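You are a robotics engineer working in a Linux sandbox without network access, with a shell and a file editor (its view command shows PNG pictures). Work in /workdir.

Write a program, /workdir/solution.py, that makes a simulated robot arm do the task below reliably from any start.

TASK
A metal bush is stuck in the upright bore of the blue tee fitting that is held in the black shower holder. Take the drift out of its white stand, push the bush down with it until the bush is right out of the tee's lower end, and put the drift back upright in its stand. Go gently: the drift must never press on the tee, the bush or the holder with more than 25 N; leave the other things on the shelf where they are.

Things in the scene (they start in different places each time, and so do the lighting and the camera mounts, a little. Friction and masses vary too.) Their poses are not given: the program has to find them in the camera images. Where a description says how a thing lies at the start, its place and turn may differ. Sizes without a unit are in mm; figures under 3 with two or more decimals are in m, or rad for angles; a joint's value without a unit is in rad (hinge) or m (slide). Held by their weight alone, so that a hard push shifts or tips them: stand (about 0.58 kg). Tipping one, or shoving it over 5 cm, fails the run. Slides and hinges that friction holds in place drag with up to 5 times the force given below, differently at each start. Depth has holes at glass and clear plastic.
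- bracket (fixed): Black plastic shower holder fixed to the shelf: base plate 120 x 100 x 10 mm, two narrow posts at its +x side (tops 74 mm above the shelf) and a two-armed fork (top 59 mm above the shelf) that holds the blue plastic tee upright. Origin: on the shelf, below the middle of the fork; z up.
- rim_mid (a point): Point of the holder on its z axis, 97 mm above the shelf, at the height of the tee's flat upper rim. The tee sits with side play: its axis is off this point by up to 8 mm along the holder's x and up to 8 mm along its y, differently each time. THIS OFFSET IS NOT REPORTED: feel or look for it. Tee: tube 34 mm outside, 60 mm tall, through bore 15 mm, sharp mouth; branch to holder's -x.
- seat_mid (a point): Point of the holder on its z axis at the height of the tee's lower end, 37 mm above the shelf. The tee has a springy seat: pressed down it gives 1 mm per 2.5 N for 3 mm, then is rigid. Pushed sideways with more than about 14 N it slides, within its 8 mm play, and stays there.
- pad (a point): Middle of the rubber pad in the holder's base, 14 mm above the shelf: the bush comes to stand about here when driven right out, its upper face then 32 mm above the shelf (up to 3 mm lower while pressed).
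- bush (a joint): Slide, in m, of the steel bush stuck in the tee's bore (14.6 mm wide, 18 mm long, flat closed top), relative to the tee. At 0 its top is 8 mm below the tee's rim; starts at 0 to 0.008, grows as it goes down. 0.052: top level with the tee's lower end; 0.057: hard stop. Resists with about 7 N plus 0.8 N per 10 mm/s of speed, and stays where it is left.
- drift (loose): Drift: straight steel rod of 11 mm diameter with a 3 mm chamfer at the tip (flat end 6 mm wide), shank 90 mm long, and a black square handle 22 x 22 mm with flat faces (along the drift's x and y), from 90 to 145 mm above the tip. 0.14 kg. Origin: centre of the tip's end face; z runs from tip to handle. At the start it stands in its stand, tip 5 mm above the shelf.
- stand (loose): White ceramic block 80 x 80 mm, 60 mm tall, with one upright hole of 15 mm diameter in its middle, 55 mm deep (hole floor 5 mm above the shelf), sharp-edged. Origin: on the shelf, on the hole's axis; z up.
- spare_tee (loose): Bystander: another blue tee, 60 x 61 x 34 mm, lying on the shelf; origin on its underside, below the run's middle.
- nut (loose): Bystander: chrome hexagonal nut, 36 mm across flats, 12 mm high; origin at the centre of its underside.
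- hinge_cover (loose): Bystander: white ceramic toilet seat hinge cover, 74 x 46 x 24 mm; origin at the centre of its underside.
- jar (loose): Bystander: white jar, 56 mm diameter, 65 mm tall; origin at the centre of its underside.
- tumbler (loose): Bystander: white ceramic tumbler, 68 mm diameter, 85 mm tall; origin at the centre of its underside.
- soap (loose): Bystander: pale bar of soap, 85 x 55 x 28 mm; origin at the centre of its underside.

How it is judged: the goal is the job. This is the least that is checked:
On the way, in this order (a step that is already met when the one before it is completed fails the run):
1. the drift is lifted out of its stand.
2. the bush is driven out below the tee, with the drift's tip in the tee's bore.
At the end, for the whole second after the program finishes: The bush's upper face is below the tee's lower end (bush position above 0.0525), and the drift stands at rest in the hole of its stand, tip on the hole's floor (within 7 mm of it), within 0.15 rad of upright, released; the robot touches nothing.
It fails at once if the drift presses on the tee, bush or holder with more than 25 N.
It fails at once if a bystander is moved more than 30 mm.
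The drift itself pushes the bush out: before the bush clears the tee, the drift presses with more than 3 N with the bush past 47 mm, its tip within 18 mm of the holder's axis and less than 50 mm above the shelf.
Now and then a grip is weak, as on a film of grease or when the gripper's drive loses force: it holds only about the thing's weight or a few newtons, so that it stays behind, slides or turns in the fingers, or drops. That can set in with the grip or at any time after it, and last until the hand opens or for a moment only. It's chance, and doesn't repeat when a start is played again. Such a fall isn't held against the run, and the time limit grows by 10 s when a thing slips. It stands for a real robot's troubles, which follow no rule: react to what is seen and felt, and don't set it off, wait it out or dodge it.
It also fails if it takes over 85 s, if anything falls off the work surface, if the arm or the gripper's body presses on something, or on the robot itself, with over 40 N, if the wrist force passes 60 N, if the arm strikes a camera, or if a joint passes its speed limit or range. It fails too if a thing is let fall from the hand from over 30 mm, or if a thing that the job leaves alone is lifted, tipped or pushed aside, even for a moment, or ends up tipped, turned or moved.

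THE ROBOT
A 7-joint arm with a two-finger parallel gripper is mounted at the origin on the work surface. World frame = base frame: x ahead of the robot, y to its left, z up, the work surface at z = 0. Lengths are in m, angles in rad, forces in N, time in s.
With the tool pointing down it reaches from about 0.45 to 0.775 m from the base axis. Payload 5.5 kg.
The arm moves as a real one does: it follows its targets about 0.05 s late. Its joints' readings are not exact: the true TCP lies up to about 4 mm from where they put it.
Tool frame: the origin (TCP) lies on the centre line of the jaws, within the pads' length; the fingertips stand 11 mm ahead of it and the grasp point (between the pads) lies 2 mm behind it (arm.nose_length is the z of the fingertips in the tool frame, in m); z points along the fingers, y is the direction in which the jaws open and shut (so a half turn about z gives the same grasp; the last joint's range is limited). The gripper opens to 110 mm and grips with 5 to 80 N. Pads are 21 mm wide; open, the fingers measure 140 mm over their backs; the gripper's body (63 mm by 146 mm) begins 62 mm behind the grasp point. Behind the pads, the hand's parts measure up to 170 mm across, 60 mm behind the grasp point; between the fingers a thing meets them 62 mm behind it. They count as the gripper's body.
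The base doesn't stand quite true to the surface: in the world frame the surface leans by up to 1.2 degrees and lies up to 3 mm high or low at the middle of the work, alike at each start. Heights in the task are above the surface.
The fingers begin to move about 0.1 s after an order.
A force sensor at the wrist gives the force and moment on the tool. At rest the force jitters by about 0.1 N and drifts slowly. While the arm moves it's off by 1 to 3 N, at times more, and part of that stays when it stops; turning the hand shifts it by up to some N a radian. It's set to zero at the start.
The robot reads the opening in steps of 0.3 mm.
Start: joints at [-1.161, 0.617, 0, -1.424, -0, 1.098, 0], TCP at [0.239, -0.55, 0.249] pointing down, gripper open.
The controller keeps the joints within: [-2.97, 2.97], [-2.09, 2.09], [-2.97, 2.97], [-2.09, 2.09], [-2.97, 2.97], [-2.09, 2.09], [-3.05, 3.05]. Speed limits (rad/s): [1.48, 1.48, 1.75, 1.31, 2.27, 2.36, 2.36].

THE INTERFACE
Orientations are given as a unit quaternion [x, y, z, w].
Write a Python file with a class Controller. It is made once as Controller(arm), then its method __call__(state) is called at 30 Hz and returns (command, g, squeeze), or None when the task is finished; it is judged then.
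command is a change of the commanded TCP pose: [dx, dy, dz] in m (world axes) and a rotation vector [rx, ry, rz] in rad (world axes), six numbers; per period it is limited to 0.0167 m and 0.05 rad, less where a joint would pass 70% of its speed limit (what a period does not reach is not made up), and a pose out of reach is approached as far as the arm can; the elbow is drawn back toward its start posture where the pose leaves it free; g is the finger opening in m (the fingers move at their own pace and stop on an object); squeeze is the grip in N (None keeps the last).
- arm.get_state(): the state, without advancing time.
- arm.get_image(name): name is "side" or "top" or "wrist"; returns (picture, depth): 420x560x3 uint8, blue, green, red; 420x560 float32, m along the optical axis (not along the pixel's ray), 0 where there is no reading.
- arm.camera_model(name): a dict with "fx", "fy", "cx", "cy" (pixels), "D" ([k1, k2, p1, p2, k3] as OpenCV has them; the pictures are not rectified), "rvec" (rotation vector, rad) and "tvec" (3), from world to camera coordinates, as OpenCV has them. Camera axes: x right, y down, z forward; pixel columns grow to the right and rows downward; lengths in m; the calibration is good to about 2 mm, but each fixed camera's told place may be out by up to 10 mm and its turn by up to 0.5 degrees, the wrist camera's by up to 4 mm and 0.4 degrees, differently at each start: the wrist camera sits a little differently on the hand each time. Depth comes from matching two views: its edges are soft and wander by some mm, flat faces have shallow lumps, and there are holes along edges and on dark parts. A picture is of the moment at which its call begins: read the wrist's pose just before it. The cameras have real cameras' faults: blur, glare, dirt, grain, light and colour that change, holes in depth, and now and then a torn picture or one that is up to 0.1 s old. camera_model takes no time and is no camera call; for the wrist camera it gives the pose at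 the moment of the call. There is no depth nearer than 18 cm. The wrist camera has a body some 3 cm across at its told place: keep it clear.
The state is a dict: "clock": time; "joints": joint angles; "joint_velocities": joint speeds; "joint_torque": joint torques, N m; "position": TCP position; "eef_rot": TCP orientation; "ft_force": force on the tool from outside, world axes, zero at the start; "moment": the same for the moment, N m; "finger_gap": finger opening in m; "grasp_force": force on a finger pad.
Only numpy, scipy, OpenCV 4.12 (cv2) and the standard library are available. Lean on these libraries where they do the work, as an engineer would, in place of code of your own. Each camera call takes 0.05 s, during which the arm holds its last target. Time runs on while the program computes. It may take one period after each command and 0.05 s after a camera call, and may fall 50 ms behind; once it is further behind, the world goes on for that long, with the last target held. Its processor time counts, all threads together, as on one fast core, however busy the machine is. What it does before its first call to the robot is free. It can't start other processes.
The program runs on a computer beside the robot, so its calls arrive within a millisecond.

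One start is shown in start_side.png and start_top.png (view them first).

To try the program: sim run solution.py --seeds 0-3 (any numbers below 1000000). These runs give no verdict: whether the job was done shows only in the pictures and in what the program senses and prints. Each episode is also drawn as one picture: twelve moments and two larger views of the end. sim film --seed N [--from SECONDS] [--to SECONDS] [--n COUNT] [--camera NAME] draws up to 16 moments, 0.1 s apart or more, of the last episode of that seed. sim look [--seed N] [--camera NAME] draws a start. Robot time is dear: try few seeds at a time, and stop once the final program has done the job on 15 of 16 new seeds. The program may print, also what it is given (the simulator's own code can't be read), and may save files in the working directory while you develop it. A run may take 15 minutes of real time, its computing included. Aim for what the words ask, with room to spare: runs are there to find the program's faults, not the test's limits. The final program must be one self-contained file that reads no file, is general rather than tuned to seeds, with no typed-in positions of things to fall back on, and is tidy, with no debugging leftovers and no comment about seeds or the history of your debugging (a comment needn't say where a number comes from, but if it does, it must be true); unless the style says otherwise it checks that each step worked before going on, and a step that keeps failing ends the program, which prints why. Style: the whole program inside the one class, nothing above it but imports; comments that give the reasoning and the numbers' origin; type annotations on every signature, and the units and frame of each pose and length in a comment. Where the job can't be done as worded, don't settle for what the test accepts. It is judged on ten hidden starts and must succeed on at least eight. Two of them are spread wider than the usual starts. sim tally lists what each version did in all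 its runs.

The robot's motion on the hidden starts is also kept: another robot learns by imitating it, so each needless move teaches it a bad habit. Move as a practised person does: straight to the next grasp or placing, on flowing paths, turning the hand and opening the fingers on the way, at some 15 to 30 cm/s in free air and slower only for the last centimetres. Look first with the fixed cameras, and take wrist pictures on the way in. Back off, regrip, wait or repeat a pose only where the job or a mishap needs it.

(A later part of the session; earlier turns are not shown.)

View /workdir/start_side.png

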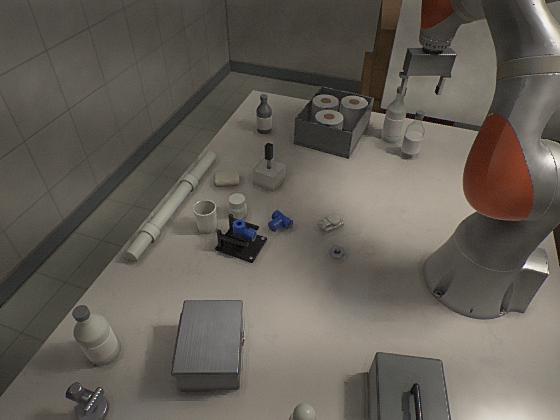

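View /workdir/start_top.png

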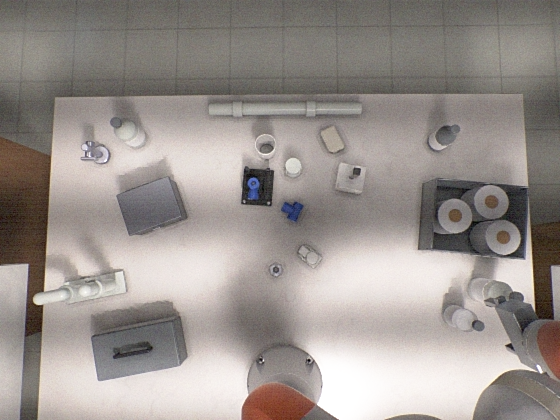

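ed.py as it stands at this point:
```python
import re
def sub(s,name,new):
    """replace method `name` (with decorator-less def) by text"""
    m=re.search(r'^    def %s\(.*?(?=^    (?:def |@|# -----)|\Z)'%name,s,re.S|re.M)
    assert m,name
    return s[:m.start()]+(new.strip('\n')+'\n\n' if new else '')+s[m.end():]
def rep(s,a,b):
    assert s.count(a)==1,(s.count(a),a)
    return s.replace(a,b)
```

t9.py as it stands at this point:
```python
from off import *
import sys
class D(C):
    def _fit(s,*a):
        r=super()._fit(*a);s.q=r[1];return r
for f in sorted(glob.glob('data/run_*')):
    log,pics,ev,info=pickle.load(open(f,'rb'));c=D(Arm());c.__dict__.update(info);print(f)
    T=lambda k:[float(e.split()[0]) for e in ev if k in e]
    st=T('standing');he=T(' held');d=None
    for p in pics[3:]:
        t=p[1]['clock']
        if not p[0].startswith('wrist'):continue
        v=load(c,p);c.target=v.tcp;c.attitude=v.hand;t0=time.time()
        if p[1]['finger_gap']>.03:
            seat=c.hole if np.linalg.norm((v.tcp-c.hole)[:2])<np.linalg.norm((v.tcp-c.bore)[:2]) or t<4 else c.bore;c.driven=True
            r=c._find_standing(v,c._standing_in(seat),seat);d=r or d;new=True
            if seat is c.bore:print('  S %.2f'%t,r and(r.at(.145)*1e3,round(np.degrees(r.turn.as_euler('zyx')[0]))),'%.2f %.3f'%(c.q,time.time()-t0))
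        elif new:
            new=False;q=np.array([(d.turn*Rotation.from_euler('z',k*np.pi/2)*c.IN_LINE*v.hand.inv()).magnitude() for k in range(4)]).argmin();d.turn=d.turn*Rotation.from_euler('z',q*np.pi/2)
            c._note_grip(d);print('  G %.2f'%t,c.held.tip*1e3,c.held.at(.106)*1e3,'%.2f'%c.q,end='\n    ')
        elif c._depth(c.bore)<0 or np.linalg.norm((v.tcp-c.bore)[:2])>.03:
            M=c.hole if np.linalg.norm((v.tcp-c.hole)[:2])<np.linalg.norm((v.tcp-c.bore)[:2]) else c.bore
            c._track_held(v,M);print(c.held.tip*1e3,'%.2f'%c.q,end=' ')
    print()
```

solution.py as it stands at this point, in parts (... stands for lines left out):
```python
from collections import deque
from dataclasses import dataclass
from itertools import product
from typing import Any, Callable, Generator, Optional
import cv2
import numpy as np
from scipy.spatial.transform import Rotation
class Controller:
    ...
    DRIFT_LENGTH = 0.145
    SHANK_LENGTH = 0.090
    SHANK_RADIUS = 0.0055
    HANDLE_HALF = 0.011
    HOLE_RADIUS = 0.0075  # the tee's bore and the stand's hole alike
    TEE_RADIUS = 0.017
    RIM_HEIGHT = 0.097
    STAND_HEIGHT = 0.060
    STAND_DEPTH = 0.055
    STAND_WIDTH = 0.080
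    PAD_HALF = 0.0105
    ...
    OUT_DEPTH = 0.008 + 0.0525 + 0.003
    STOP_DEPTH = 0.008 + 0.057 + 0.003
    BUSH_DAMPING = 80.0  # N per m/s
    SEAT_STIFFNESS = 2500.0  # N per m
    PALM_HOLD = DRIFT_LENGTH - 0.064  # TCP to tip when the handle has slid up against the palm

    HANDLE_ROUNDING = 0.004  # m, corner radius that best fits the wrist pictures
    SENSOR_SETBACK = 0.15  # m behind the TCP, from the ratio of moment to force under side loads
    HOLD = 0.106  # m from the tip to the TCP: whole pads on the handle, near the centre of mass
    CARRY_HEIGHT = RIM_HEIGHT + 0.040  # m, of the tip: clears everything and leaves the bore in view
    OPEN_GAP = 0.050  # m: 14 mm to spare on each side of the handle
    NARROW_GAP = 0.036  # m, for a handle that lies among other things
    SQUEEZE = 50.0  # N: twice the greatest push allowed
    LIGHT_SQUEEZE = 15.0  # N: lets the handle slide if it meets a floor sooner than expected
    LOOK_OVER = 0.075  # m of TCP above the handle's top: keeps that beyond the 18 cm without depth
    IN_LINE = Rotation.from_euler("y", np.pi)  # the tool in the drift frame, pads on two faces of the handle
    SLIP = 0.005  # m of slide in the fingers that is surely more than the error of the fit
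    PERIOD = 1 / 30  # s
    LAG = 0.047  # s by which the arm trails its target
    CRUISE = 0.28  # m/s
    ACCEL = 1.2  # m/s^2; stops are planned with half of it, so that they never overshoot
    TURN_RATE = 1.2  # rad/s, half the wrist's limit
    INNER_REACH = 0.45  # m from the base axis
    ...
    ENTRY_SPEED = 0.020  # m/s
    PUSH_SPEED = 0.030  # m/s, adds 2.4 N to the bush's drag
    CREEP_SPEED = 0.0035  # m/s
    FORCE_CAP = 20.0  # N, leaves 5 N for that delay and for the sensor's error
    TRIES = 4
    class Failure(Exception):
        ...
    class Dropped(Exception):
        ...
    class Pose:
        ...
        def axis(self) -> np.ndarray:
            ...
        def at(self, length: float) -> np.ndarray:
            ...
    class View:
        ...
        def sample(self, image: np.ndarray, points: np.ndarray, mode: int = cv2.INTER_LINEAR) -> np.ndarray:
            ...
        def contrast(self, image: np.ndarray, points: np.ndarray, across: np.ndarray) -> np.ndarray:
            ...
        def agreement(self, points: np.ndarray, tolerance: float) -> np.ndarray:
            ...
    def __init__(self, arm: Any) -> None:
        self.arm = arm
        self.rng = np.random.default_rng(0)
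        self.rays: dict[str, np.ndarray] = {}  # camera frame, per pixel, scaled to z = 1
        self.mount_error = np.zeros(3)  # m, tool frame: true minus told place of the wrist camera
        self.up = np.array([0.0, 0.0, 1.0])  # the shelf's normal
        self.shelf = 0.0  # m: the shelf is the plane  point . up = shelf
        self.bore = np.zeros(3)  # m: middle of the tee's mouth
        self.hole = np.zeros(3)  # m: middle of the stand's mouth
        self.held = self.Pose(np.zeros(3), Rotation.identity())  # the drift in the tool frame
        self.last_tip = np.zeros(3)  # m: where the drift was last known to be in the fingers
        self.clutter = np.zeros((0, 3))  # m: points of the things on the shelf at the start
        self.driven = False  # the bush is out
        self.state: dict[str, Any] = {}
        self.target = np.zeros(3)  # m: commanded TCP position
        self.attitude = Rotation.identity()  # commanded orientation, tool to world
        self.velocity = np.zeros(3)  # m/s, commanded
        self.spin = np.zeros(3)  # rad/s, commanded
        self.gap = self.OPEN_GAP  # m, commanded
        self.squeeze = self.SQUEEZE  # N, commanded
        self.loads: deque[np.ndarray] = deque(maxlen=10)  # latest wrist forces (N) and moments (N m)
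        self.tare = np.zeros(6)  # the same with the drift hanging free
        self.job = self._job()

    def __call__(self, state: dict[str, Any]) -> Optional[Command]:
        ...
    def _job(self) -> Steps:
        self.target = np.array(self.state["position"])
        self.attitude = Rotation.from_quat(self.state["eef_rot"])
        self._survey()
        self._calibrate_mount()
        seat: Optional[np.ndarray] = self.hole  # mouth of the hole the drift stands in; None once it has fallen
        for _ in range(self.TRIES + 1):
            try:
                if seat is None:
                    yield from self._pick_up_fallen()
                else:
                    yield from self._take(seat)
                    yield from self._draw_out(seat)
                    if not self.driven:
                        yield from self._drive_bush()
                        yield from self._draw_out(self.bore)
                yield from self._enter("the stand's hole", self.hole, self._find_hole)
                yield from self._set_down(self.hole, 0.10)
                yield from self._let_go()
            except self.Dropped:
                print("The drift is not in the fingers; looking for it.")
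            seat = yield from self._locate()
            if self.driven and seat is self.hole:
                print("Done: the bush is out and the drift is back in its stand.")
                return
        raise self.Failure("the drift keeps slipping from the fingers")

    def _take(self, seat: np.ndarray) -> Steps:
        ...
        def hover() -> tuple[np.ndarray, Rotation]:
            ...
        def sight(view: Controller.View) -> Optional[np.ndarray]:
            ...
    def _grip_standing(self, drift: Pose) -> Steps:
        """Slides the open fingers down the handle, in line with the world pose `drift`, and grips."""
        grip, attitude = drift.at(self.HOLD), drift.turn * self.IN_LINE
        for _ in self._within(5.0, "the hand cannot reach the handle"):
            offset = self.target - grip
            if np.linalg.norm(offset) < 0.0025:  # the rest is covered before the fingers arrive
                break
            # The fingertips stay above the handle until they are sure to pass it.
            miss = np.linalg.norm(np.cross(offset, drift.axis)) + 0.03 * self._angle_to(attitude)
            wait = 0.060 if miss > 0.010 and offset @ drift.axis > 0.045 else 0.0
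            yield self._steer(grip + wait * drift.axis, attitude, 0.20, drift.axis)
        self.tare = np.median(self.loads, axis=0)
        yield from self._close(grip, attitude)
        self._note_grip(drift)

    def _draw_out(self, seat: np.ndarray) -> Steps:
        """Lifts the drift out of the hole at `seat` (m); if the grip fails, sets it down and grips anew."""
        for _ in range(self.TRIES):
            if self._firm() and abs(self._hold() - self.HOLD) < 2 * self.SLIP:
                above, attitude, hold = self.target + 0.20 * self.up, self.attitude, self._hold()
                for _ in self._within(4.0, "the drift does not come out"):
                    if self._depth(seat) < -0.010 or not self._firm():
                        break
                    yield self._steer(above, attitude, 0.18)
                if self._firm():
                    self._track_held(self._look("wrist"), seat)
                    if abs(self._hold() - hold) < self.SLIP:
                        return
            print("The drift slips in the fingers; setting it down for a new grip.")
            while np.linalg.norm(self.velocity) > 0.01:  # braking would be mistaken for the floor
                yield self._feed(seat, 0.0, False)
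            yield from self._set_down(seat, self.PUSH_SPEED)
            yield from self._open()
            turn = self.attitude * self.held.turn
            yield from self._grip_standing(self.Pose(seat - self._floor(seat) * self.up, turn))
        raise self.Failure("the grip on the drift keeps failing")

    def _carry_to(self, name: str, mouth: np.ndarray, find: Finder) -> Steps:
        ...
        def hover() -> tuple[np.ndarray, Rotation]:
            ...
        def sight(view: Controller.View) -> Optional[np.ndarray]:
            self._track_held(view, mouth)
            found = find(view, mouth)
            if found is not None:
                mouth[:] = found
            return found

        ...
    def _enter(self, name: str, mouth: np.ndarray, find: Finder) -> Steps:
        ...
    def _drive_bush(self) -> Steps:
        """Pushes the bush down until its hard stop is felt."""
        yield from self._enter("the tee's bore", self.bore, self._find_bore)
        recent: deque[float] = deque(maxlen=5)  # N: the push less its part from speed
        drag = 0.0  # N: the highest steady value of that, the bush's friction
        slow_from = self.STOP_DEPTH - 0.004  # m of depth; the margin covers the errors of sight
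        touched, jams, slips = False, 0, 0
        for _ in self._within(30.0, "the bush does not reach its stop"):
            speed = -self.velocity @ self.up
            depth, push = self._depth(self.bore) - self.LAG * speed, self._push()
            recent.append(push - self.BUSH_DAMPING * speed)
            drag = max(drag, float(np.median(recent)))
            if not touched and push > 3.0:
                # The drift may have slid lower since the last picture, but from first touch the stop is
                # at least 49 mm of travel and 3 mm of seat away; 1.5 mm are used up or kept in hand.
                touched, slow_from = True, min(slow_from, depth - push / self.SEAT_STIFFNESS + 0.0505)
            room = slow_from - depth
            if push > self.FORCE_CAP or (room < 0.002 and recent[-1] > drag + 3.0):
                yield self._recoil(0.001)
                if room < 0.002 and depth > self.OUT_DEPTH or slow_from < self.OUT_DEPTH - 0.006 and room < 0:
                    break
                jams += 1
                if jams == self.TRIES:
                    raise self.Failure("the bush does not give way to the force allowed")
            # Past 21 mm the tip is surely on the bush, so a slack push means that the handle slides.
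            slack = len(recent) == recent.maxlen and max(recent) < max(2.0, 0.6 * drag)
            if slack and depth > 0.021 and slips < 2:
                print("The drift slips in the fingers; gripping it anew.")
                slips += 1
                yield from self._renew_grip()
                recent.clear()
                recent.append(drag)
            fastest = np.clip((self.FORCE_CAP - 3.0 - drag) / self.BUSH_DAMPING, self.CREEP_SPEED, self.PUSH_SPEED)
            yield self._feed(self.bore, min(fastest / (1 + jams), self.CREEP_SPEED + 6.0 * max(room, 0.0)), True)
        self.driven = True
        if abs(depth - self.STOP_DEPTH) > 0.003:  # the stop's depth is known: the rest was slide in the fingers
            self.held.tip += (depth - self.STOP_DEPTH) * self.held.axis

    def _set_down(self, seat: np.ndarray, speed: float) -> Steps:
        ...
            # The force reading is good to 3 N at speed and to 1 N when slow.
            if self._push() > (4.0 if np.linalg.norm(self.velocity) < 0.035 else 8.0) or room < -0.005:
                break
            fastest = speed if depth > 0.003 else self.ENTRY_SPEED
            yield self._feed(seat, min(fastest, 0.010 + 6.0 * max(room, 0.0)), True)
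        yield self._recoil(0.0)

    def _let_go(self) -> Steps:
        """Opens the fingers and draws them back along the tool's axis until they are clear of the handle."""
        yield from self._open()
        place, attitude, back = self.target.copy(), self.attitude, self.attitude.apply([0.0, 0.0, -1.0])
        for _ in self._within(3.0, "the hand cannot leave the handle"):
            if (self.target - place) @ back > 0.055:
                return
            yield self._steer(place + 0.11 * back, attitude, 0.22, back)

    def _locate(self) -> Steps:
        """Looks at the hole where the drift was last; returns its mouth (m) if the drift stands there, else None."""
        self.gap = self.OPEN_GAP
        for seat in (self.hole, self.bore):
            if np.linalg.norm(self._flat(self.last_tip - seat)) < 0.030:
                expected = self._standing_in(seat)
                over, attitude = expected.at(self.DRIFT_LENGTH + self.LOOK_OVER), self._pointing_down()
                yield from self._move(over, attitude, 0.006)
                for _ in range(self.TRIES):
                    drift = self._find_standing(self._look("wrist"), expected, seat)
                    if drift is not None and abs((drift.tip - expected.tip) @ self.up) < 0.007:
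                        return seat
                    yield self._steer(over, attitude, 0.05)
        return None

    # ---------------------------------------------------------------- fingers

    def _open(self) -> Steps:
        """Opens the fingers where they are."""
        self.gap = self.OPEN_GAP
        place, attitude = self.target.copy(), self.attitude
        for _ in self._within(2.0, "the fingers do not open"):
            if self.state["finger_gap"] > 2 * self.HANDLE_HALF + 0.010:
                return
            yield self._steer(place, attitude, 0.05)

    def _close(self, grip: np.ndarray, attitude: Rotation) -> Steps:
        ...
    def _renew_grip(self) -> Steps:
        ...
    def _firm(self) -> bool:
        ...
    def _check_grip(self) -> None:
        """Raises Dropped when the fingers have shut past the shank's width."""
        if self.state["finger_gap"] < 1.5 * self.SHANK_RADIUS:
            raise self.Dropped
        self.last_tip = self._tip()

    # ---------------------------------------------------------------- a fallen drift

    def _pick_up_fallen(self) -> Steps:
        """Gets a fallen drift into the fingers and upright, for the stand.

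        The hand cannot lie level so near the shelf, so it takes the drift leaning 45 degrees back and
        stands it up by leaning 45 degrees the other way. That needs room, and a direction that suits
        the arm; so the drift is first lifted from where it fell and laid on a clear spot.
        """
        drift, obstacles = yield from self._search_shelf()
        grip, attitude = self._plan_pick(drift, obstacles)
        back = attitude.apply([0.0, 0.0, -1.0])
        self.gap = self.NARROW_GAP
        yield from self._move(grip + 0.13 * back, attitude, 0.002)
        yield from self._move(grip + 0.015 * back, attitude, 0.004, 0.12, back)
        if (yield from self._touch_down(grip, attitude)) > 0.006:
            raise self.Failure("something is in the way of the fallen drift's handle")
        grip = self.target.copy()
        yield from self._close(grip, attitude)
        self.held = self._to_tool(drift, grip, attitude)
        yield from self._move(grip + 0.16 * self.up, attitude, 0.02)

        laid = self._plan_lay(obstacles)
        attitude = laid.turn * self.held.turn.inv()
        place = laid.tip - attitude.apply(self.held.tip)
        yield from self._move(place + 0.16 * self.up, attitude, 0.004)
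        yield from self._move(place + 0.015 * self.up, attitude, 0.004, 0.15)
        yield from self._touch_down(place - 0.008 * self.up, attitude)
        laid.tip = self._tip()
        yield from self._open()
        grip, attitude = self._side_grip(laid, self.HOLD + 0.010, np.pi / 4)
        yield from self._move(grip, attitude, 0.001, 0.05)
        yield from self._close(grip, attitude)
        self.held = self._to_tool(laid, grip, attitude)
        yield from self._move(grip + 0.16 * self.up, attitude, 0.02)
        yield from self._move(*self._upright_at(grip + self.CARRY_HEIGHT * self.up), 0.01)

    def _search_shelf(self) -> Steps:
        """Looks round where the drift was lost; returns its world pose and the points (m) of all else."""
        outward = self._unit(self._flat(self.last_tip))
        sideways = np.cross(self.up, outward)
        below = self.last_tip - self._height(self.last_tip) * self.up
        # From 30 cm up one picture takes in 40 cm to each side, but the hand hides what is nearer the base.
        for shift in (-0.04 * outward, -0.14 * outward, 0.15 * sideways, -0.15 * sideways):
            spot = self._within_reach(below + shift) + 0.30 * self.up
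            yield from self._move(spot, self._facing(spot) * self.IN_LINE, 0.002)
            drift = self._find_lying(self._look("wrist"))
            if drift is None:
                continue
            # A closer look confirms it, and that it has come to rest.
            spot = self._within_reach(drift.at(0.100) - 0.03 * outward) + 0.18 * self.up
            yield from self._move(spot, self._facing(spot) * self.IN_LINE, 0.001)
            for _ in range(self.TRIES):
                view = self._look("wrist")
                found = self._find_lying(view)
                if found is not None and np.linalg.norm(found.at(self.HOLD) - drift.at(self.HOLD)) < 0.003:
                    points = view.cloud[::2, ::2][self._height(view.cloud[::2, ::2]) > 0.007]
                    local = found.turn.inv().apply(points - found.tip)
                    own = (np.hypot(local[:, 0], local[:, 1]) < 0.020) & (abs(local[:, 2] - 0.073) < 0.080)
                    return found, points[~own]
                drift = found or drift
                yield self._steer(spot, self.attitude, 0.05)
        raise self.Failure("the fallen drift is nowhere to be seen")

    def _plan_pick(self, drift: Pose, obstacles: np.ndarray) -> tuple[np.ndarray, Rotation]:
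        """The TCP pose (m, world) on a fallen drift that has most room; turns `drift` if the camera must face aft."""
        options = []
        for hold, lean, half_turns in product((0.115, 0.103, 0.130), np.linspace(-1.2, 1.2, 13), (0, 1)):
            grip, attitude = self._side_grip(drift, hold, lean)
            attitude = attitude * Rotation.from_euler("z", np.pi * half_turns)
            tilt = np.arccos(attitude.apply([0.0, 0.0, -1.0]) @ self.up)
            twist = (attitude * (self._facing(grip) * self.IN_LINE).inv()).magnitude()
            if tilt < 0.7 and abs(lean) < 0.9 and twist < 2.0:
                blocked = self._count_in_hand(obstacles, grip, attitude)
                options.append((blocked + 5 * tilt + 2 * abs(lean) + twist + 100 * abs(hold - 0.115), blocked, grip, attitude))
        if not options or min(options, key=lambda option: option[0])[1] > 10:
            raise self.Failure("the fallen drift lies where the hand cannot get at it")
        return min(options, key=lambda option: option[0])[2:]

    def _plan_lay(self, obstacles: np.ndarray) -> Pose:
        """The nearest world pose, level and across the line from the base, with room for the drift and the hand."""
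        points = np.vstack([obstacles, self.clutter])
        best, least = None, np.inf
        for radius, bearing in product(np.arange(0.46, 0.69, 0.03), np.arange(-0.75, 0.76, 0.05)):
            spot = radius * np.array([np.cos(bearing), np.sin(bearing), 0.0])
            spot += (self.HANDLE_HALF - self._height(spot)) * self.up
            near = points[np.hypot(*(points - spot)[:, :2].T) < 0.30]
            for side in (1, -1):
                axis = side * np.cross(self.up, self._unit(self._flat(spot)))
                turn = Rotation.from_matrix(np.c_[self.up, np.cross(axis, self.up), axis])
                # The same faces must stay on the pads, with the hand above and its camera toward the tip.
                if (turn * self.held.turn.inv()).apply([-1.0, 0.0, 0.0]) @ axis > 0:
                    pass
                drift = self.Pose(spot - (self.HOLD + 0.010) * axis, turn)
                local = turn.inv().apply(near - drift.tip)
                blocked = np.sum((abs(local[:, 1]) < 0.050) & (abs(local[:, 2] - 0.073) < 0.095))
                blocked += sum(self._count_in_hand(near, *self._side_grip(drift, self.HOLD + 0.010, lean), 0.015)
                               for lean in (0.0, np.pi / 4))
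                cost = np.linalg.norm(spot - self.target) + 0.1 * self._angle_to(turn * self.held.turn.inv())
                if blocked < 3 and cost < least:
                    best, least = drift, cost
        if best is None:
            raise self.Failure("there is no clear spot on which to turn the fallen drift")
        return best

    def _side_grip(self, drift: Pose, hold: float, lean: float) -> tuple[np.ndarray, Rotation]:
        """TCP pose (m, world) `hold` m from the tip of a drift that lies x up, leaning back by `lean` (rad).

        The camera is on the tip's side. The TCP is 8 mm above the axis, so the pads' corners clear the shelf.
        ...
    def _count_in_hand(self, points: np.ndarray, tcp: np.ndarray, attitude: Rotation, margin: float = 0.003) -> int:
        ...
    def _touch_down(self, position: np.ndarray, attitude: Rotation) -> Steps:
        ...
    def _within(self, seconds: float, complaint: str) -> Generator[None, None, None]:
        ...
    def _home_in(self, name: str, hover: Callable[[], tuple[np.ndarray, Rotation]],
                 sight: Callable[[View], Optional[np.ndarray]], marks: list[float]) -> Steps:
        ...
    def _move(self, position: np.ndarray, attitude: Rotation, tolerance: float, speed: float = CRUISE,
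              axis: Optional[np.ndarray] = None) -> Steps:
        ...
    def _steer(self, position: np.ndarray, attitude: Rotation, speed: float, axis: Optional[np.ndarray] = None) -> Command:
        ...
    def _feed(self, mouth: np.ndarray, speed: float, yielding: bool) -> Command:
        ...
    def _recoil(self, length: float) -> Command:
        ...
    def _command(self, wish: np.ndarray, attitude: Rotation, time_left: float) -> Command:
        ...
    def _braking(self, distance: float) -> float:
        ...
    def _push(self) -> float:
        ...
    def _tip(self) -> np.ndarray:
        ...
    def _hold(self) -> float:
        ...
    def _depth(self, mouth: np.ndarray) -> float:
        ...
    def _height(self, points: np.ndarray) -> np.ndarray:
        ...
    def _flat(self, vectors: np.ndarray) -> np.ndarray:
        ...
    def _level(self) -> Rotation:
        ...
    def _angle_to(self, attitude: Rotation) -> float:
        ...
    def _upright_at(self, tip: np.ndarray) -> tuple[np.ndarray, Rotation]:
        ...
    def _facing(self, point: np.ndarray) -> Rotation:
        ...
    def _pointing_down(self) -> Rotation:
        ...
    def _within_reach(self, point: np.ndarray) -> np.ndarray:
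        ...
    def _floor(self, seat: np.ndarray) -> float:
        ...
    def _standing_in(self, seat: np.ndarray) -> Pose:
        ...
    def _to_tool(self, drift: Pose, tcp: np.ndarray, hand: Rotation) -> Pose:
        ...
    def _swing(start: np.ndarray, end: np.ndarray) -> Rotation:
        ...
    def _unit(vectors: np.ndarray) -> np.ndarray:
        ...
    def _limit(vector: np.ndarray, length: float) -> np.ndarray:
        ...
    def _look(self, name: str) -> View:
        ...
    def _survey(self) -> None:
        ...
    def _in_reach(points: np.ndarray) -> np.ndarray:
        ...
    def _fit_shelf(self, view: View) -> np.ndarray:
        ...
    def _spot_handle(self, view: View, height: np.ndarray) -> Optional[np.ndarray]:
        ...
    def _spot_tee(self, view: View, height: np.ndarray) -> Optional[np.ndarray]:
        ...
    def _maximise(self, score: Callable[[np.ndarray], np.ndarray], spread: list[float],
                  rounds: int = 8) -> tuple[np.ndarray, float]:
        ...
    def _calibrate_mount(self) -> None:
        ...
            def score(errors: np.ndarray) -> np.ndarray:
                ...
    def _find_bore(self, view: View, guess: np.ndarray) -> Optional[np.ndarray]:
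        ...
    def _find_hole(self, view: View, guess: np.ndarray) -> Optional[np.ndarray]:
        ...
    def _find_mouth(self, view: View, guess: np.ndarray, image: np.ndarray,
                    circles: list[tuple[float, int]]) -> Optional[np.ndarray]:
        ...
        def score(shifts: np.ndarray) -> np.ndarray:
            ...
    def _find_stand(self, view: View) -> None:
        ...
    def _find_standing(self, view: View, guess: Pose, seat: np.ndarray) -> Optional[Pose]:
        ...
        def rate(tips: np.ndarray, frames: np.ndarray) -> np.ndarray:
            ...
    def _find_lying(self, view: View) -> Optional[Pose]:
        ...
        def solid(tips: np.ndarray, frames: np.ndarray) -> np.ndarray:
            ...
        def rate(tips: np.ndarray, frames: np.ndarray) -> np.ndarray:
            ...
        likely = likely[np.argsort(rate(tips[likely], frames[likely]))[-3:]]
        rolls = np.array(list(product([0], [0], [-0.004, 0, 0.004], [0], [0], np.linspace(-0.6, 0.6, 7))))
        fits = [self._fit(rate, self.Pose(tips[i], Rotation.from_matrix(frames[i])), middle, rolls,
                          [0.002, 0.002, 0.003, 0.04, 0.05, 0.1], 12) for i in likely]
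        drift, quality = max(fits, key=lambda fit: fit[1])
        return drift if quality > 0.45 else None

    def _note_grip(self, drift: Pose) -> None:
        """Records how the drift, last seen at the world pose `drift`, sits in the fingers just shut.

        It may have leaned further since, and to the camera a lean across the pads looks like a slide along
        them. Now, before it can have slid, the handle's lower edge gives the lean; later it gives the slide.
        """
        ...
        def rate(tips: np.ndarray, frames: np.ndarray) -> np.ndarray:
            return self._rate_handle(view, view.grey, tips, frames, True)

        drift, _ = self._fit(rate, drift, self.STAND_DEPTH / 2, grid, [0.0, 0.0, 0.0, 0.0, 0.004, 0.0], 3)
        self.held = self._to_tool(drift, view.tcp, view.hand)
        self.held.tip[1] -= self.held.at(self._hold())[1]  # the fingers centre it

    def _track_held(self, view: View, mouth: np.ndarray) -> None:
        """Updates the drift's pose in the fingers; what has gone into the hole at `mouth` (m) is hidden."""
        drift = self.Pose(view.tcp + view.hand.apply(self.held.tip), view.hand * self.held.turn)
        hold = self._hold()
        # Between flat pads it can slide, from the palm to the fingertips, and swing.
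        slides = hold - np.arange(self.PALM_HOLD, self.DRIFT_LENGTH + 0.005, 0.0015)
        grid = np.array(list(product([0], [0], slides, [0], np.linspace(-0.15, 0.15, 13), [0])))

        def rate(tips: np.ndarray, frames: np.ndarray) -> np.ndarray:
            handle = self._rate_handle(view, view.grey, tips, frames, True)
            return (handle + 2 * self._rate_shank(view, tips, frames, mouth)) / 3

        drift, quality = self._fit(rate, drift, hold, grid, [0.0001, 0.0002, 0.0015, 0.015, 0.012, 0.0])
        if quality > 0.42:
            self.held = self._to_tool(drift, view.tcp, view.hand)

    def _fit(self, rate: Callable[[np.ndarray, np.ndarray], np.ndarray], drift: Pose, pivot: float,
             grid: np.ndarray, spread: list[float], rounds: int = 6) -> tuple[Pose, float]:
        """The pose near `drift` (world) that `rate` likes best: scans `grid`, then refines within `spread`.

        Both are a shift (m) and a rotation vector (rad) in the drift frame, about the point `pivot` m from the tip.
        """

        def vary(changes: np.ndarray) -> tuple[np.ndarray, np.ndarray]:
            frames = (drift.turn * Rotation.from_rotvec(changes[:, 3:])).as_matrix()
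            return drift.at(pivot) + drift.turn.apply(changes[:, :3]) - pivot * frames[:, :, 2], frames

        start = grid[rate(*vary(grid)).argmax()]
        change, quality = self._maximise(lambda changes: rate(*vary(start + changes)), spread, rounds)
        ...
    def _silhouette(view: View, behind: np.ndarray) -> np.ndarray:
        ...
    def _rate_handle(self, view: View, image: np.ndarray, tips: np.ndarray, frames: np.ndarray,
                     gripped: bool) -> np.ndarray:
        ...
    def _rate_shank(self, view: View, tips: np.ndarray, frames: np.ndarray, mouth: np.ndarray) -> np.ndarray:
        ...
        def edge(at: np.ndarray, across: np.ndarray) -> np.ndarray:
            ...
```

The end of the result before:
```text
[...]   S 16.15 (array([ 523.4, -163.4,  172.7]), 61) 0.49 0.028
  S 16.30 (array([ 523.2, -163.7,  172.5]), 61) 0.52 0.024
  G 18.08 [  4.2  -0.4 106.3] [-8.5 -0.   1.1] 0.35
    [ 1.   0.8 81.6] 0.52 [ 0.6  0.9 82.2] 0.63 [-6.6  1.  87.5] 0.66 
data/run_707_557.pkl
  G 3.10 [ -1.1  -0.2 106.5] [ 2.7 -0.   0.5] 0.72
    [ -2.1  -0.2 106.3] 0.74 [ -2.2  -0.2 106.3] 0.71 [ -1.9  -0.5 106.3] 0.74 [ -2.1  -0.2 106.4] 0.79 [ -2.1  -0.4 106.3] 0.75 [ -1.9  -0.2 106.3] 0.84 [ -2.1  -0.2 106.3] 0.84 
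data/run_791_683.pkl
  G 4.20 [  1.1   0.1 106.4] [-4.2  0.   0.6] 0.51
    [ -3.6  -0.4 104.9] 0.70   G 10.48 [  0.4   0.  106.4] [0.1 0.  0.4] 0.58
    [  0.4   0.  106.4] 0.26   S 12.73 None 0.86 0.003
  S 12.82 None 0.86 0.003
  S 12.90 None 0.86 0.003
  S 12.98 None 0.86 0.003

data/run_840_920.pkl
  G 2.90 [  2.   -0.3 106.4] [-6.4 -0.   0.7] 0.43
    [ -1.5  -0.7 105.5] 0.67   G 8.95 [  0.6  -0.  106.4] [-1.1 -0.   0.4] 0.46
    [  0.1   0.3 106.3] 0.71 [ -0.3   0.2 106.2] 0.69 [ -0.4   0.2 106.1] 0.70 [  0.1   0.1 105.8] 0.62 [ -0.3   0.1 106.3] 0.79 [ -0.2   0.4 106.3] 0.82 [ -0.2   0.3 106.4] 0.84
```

```bash
cd /workdir; cat > e5.py <<'E'
from ed import *
s=open('solution.py').read()
s=sub(s,'_note_grip','')
s=rep(s,"        self._note_grip(drift)\n","        self.held = self._to_tool(drift, self.state[\"position\"], attitude)\n")
s=rep(s,"self._depth(seat) < -0.010 or","self._depth(seat) < -0.022 or")
s=rep(s,"if abs(self._hold() - hold) < self.SLIP:","if self._hold() - hold < self.SLIP:")
s=sub(s,'_track_held','''
    def _track_held(self, view: View, mouth: np.ndarray) -> None:
        """Updates the drift's pose in the fingers; what has gone into the hole at `mouth` (m) is hidden.

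        The camera looks almost along the drift and sees a slide poorly, so the pose is fitted with and
        without one, and a slide is believed only if it fits clearly better.
        """
        drift = self.Pose(view.tcp + view.hand.apply(self.held.tip), view.hand * self.held.turn)
        hold = self._hold()

        def rate(tips: np.ndarray, frames: np.ndarray) -> np.ndarray:
            handle = self._rate_handle(view, view.grey, tips, frames, True)
            return (handle + 2 * self._rate_shank(view, tips, frames, mouth)) / 3

        swings = np.linspace(-0.14, 0.14, 15)
        grid = np.array(list(product(np.linspace(-0.008, 0.008, 13), [0], [0], [0], swings, [0])))
        kept = self._fit(rate, drift, hold, grid, [0.0005, 0.0003, 0.0, 0.015, 0.010, 0.0], 5)
        slides = hold - np.arange(self.PALM_HOLD, self.DRIFT_LENGTH + 0.005, 0.003)  # from palm to fingertips
        grid = np.array(list(product([0], [0], slides, [0], swings, [0])))
        slid = self._fit(rate, drift, hold, grid, [0.0005, 0.0003, 0.002, 0.015, 0.010, 0.0], 5)
        drift, quality = slid if slid[1] > kept[1] + 0.04 else kept
        if quality > 0.42:
            self.held = self._to_tool(drift, view.tcp, view.hand)
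''')
s=rep(s,"if room < 0.002 and depth > self.OUT_DEPTH or slow_from < self.OUT_DEPTH - 0.006 and room < 0:","# A stop sooner than the sizes allow counts only if it is still there at a second try.\n                if room < 0.002 and (depth > self.OUT_DEPTH or jams):")
s=sub(s,'_pick_up_fallen','''
    def _pick_up_fallen(self) -> Steps:
        """Gets a fallen drift into the fingers and upright over the stand.

        The hand cannot lie level so near the shelf, so it takes the drift leaning 45 degrees back and
        stands it up by leaning 45 degrees the other way. That needs room, and a drift that lies across
        the line from the base; one that lies otherwise is first laid so on a clear spot.
        """
        for _ in range(self.TRIES):
            drift, obstacles = yield from self._search_shelf()
            everything = np.vstack([obstacles, self.clutter])
            grip, attitude = self._side_grip(drift, self.LYING_HOLD, np.pi / 4)
            across = drift.axis @ self._laid_at(grip).axis > np.cos(0.3)
            if across and 0.45 < np.hypot(*grip[:2]) < 0.70 and self._count_in_hand(everything, grip, attitude) < 3:
                yield from self._lift_lying(drift, grip, attitude)
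                yield from self._move(*self._upright_at(grip + self.CARRY_HEIGHT * self.up), 0.02)
                # Swinging round with the base keeps the wrist in the same posture.
                attitude = self._facing(self.hole) * self._facing(self.target).inv() * self.attitude
                over = self.hole + (self.CARRY_HEIGHT - self.STAND_HEIGHT) * self.up
                yield from self._move(over - attitude.apply(self.held.tip), attitude, 0.02)
                return
            laid = self._plan_lay(everything)
            yield from self._lift_lying(drift, *self._plan_pick(drift, obstacles))
            attitude = laid.turn * self.held.turn.inv()
            place = laid.tip - attitude.apply(self.held.tip)
            if self._angle_to(attitude) > 2.0:  # go by the last joint's mid range, not past its end
                yield from self._move(self.target, self._facing(self.target) * self.IN_LINE, 0.07)
            yield from self._move(place + 0.16 * self.up, attitude, 0.004)
            yield from self._move(place + 0.014 * self.up, attitude, 0.004, 0.15)
            yield from self._touch_down(place - 0.008 * self.up, attitude)
            self.last_tip = laid.at(self.HOLD)
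            yield from self._let_go(self.NARROW_GAP)
        raise self.Failure("the fallen drift cannot be laid where the hand can stand it up")

    def _lift_lying(self, drift: Pose, grip: np.ndarray, attitude: Rotation) -> Steps:
        """Grips the fallen `drift` (world) at a TCP pose (m, world) and lifts it above all other things."""
        back = attitude.apply([0.0, 0.0, -1.0])
        self.gap = self.NARROW_GAP
        yield from self._move(grip + 0.15 * back, attitude, 0.004)
        yield from self._move(grip + 0.022 * back, attitude, 0.006, 0.12, back)
        if (yield from self._touch_down(grip, attitude)) > 0.007:
            raise self.Failure("something is in the way of the fallen drift's handle")
        grip = self.target.copy()
        yield from self._close(grip, attitude)
        self.held = self._to_tool(drift, grip, attitude)
        self.held.tip[1] -= self.held.at(self._hold())[1]  # the fingers centre it
        yield from self._move(grip + 0.16 * self.up, attitude, 0.02, 0.15)
''')
s=sub(s,'_plan_pick','''
    def _plan_pick(self, drift: Pose, obstacles: np.ndarray) -> tuple[np.ndarray, Rotation]:
        """The TCP pose (m, world), from above, on a fallen `drift` that keeps clear of `obstacles` (m)."""
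        best, least = None, 15.0  # cost in points hit; a few are only soft edges in the depth
        for hold, lean, half_turns in product((self.LYING_HOLD, 0.103, 0.130), np.linspace(-0.6, 0.6, 7), (0, 1)):
            grip, attitude = self._side_grip(drift, hold, lean)
            attitude = attitude * Rotation.from_euler("z", np.pi * half_turns)
            tilt = np.arccos(attitude.apply([0.0, 0.0, -1.0]) @ self.up)
            twist = (attitude * (self._facing(grip) * self.IN_LINE).inv()).magnitude()
            cost = self._count_in_hand(obstacles, grip, attitude) + 4 * tilt + 2 * abs(lean) + twist
            if tilt < 0.7 and twist < 1.9 and cost < least:
                best, least = (grip, attitude), cost
        if best is None:
            raise self.Failure("the fallen drift lies where the hand cannot get at it")
        return best
''')
s=sub(s,'_plan_lay','''
    def _plan_lay(self, obstacles: np.ndarray) -> Pose:
        """The nearest world pose in which to lay the drift with room for the hand among `obstacles` (m)."""
        spots = [radius * np.array([np.cos(bearing), np.sin(bearing), 0.0])
                 for radius, bearing in product(np.arange(0.46, 0.69, 0.02), np.arange(-0.9, 0.91, 0.05))]
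        for spot in sorted(spots, key=lambda spot: np.linalg.norm(spot - self.target)):
            drift = self._laid_at(spot)
            near = obstacles[np.hypot(*(obstacles - spot)[:, :2].T) < 0.35]
            _, y, z = drift.turn.inv().apply(near - drift.at(self.DRIFT_LENGTH / 2)).T
            # 15 mm and more of margin, for the error in the fixed camera's place.
            if np.sum((abs(y) < 0.050) & (abs(z) < self.DRIFT_LENGTH / 2 + 0.020)) < 2 and all(
                    self._count_in_hand(near, *self._side_grip(drift, self.LYING_HOLD, lean), 0.015) < 2
                    for lean in (0.0, np.pi / 4)):
                return drift
        raise self.Failure("there is no clear spot on which to turn the fallen drift")

    def _laid_at(self, spot: np.ndarray) -> Pose:
        """World pose of a drift lying x up with its handle at `spot` (m), across the line from the base.

        The tip points the way that later has the hand lean from the stand toward the middle of the shelf.
        """
        axis = np.copysign(1.0, self.hole[1]) * self._facing(spot).apply([0.0, 1.0, 0.0])
        turn = Rotation.from_matrix(np.c_[self.up, np.cross(axis, self.up), axis])
        return self.Pose(spot + (self.HANDLE_HALF - self._height(spot)) * self.up - self.LYING_HOLD * axis, turn)
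''')
s=rep(s,'''        # From 30 cm up one picture takes in 40 cm to each side, but the hand hides what is nearer the base.
        for shift in (-0.04 * outward, -0.14 * outward, 0.15 * sideways, -0.15 * sideways):''','''        self.gap = self.OPEN_GAP
        # From 30 cm up a picture takes in all it can have reached; the other views see past the fingers.
        for shift in (-0.04 * outward, -0.14 * outward, 0.15 * sideways, -0.15 * sideways):''')
s=rep(s,"spot = self._within_reach(drift.at(0.100) - 0.03 * outward) + 0.18 * self.up","spot = self._within_reach(drift.at(self.SHANK_LENGTH) - 0.03 * outward)\n            spot += (0.20 - self._height(spot)) * self.up")
s=rep(s,'''    def _let_go(self) -> Steps:
        """Opens the fingers and draws them back along the tool's axis until they are clear of the handle."""
        yield from self._open()''','''    def _let_go(self, gap: float) -> Steps:
        """Opens the fingers to `gap` (m) and draws them back along the tool's axis, clear of the handle."""
        yield from self._open(gap)''')
s=rep(s,"yield from self._let_go()","yield from self._let_go(self.OPEN_GAP)")
s=s.replace("yield from self._open()","yield from self._open(self.OPEN_GAP)")
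s=rep(s,'''    def _open(self) -> Steps:
        """Opens the fingers where they are."""
        self.gap = self.OPEN_GAP''','''    def _open(self, gap: float) -> Steps:
        """Opens the fingers to `gap` (m) where they are."""
        self.gap = gap''')
s=rep(s,"    CARRY_HEIGHT =","    LYING_HOLD = 0.116  # m, the same for a fallen drift: the handle's middle\n    CARRY_HEIGHT =")
open('solution.py','w').write(s.rstrip()+'\n')
t=open('t9.py').read()
t=t.replace("c._note_grip(d);print('  G %.2f'%t,c.held.tip*1e3,c.held.at(.106)*1e3,'%.2f'%c.q,end='\\n    ')","c.held=c._to_tool(d,v.tcp,v.hand);print()")
t=t.replace("c._track_held(v,M);print(c.held.tip*1e3,'%.2f'%c.q,end=' ')","""c.qs=[];c._track_held(v,M);print('   %.2f'%t,c.held.tip*1e3,'x0 %.1f'%(c.held.at(.106)[0]*1e3),np.array(c.qs)*100,'%.3f'%(time.time()-t0),end=' | ')
            h=c.held
            for dz in(-.02,-.008,.008,.02):
                c.held=c.Pose(h.tip+dz*h.axis,h.turn);c.qs=[];c._track_held(v,M);print('%.0f %.1f (%.0f)'%(c._hold()*1e3,(c.held.tip[0]-h.tip[0])*1e3,100*(c.qs[1]-c.qs[0])),end='  ')
            c.held=h;print()""").replace("s.q=r[1];","s.q=r[1];s.qs.append(r[1]);").replace("class D(C):","class D(C):\n    qs=[]")
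open('t9.py','w').write(t)
E
python3 e5.py; OMP_NUM_THREADS=1 python3 t9.py
```

```text
data/run_020_648.pkl

   4.18 [ -1.9  -0.4 109.8] x0 0.2 [70.7 76.5] 0.030 | 110 -0.1 (26)  110 -0.2 (8)  110 -0.2 (6)  110 -0.2 (14)  
   5.37 [ -1.5  -0.4 108.2] x0 -0.5 [68. 74.] 0.029 | 108 -0.2 (31)  107 -0.2 (14)  108 -0.2 (5)  107 -0.2 (16)  
   5.55 [ -1.5  -0.5 108.2] x0 -0.6 [76.3 77.5] 0.029 | 107 -0.3 (36)  107 -0.2 (18)  107 -0.3 (10)  107 -0.3 (22)  
   10.98 [ -1.6  -0.5 108.2] x0 -0.5 [71.  72.6] 0.032 | 107 0.1 (13)  107 0.1 (5)  107 0.2 (7)  107 0.1 (17)  
   12.03 [ -1.5  -0.9 108.2] x0 -0.6 [78.  78.3] 0.038 | 107 -0.1 (34)  108 -0.2 (19)  108 -0.1 (9)  108 -0.1 (22)  
   12.25 [ -1.4  -0.5 108.2] x0 -0.6 [82.9 84.1] 0.033 | 107 -0.2 (28)  107 -0.1 (19)  107 -0.2 (10)  107 -0.1 (21)  

data/run_101_004.pkl

   5.25 [ -2.8  -1.  109.4] x0 -0.7 [60.1 64.2] 0.033 | 109 -0.1 (20)  109 -0.1 (9)  109 -0.0 (7)  109 -0.1 (14)  
   6.60 [ -1.7  -0.1 109.4] x0 -0.8 [68.5 70.6] 0.031 | 108 -0.3 (34)  108 -0.5 (18)  108 -0.5 (7)  108 -0.4 (16)  
   6.82 [ -1.7  -0.3 109.4] x0 -0.9 [74.2 75.1] 0.038 | 109 -0.2 (26)  108 -0.1 (18)  108 -0.2 (6)  108 -0.2 (20)  
   12.12 [ -2.8  -0.7 109.4] x0 -0.7 [62.1 62.3] 0.035 | 109 -0.1 (9)  109 -0.2 (10)  101 1.3 (2)  109 -0.1 (16)  
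   13.40 [ -1.8  -0.6 109.4] x0 -0.8 [62.8 66. ] 0.034 | 108 -0.2 (25)  108 -0.3 (19)  108 -0.2 (7)  108 -0.2 (21)  
   13.62 [ -1.7  -0.7 109.4] x0 -0.9 [62.  64.4] 0.030 | 108 -0.4 (17)  108 -0.4 (8)  108 -0.3 (6)  108 -0.3 (22)  

data/run_184_621.pkl

   3.88 [ -2.1  -0.1 109.7] x0 0.4 [70.4 75.9] 0.039 | 110 -0.0 (28)  117 -2.0 (4)  110 -0.2 (4)  110 -0.2 (14)  
   5.50 [ -1.2  -0.1 109.7] x0 0.6 [72.9 75.1] 0.032 | 109 -0.2 (26)  108 -0.2 (19)  108 -0.2 (9)  108 -0.1 (22)  
   5.72 [ -1.1   0.1 109.7] x0 0.7 [70.  72.7] 0.034 | 108 -0.4 (25)  108 -0.4 (6)  108 -0.3 (5)  108 -0.4 (13)  
   5.87 [ -1.1  -0.5 109.7] x0 0.5 [74.8 75.2] 0.041 | 108 0.1 (36)  108 0.1 (10)  108 0.1 (8)  108 -0.0 (18)  
   11.27 [ -1.1   0.  109.7] x0 0.6 [72.2 69.8] 0.044 | 110 -0.4 (20)  117 -2.7 (2)  110 -1.0 (8)  110 -1.1 (16)  
   12.78 [ -1.1  -0.1 109.7] x0 0.7 [81.4 81.1] 0.041 | 110 0.1 (23)  110 0.1 (14)  110 0.0 (7)  109 -0.0 (18)  
   13.00 [ -1.1   0.1 109.7] x0 0.6 [82.7 83.7] 0.029 | 109 -0.2 (26)  109 -0.2 (18)  109 -0.1 (8)  109 -0.1 (21)  

data/run_274_014.pkl

   4.17 [ -1.9  -0.3 106.5] x0 -1.7 [57.8 57.1] 0.030 | 106 -0.1 (19)  106 -0.1 (5)  106 -0.1 (9)  106 -0.1 (17)  
   5.42 [ -2.1  -0.  106.5] x0 -1.6 [66.2 66.8] 0.034 | 105 -0.2 (30)  106 -0.2 (16)  106 -0.2 (12)  105 -0.2 (22)  
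   5.67 [ -2.1   0.4 106.5] x0 -1.6 [79.4 79.4] 0.046 | 106 -0.1 (35)  106 -0.1 (19)  106 -0.2 (13)  106 -0.1 (21)  
   11.10 [ -2.    0.3 106.5] x0 -1.7 [66.2 65.8] 0.039 | 106 -0.1 (13)  106 -0.1 (6)  106 -0.0 (5)  106 0.0 (15)  
   12.25 [ -2.    0.5 106.5] x0 -1.7 [60.2 60.2] 0.037 | 106 -0.1 (25)  106 -0.1 (10)  106 -0.0 (6)  106 -0.1 (13)  
   12.47 [ -2.1   0.5 106.5] x0 -1.7 [54.7 54.7] 0.040 | 106 -0.1 (24)  106 -0.0 (10)  106 0.0 (6)  106 -0.0 (12)  

data/run_512_927.pkl

   5.23 [ -0.6  -2.  106.5] x0 0.3 [71.7 75.2] 0.044 | 105 0.3 (19)  114 -1.0 (0)  98 1.0 (0)  104 0.4 (10)  
   6.75 [ -0.6  -1.8 106.5] x0 0.2 [72.3 72.1] 0.039 | 106 -0.1 (24)  106 -0.1 (13)  105 0.2 (10)  105 0.1 (21)  
   6.97 [ -0.6  -1.8 106.5] x0 0.3 [71.9 72.2] 0.036 | 105 -0.2 (18)  105 -0.2 (8)  105 -0.2 (9)  105 -0.1 (20)  
  S 16.00 (array([ 524.4, -159.4,  173. ]), 63) 0.49 0.028
  S 16.15 (array([ 523.4, -163.4,  172.7]), 61) 0.49 0.028
  S 16.30 (array([ 523.1, -163.8,  172.5]), 61) 0.51 0.029

   18.63 [ -1.4   1.3 106.5] x0 -0.6 [67.7 61.1] 0.041 | 107 0.0 (10)  107 -0.0 (9)  98 0.7 (4)  107 -0.0 (13)  
   20.08 [ -1.6   1.2 106.5] x0 -0.5 [80.1 79.4] 0.043 | 106 0.0 (25)  106 0.1 (9)  106 0.2 (6)  105 0.5 (15)  
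   20.30 [ -1.3   1.9 106.5] x0 -0.5 [89.3 89.4] 0.043 | 107 -0.1 (24)  106 -0.0 (14)  106 0.2 (13)  106 0.2 (23)  

data/run_707_557.pkl

   3.58 [ -2.1  -0.2 106.4] x0 2.7 [74.4 74.3] 0.030 | 106 -0.1 (20)  114 -1.7 (2)  98 1.5 (2)  106 0.0 (11)  
   5.00 [ -2.2  -0.3 106.4] x0 2.8 [71.9 69.2] 0.045 | 106 0.2 (20)  106 0.1 (14)  106 0.1 (9)  106 0.2 (13)  
   5.22 [ -1.8  -0.4 106.4] x0 2.7 [73.8 74.2] 0.048 | 106 0.0 (29)  114 -3.4 (2)  106 0.0 (8)  106 0.0 (15)  
   5.37 [ -2.1  -0.2 106.4] x0 2.7 [80.3 79.8] 0.044 | 106 -0.0 (36)  106 -0.1 (13)  106 -0.1 (9)  106 0.0 (17)  
   10.50 [ -2.1  -0.1 106.4] x0 2.7 [75.1 75.3] 0.039 | 106 -0.0 (22)  106 0.0 (6)  106 0.1 (7)  106 0.2 (16)  
   11.82 [ -2.    0.1 106.4] x0 2.7 [83.5 83.6] 0.037 | 106 0.1 (34)  106 0.0 (16)  106 0.1 (12)  106 0.2 (22)  
   12.03 [ -2.1  -0.1 106.4] x0 2.7 [84.1 83.5] 0.030 | 106 -0.0 (36)  106 -0.1 (18)  106 -0.1 (11)  106 0.2 (19)  

data/run_791_683.pkl

   4.68 [ -3.9  -0.3 106.4] x0 -3.7 [70.8 68.2] 0.032 | 107 -0.0 (22)  114 -1.1 (3)  107 -0.1 (10)  107 -0.1 (16)  

   10.97 [  0.2  -0.  106.4] x0 0.1 [29.6 25.5] 0.041 | 126 0.0 (7)  114 0.0 (-4)  98 -0.0 (1)  86 -0.0 (-0)  
  S 12.73 None 0.86 0.002
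  S 12.82 None 0.86 0.002
  S 12.90 None 0.86 0.003
  S 12.98 None 0.86 0.002

data/run_840_920.pkl

   3.38 [ -1.7  -0.6 106.4] x0 -5.8 [67.2 67.8] 0.040 | 106 0.0 (5)  114 -1.0 (-5)  98 1.1 (3)  110 0.3 (15)  

   9.43 [ -0.1   0.6 110.1] x0 0.6 [70.7 75.4] 0.035 | 110 -0.5 (23)  110 -0.4 (9)  110 -0.5 (8)  110 -0.5 (16)  
   10.85 [ -0.3  -0.5 110.1] x0 0.7 [65.3 66.3] 0.036 | 108 -0.0 (22)  108 0.0 (14)  108 0.2 (4)  107 0.2 (21)  
   11.07 [ -0.3   0.2 110.1] x0 0.7 [64.7 68.6] 0.054 | 108 0.1 (27)  108 0.1 (17)  108 0.0 (5)  108 0.1 (23)  
   17.38 [ -0.2   0.5 110.1] x0 0.7 [75.9 76.5] 0.053 | 109 -0.2 (21)  109 -0.1 (16)  108 0.1 (4)  108 0.2 (23)  
   17.63 [ -0.2   0.2 110.1] x0 0.7 [78.4 79.5] 0.049 | 109 -0.2 (22)  109 -0.2 (15)  102 -0.1 (1)  109 -0.1 (16)  
   17.78 [  0.3  -0.  110.1] x0 0.7 [81.2 81.8] 0.053 | 108 -0.2 (23)  109 -0.2 (8)  108 -0.2 (6)  108 -0.2 (21)
```

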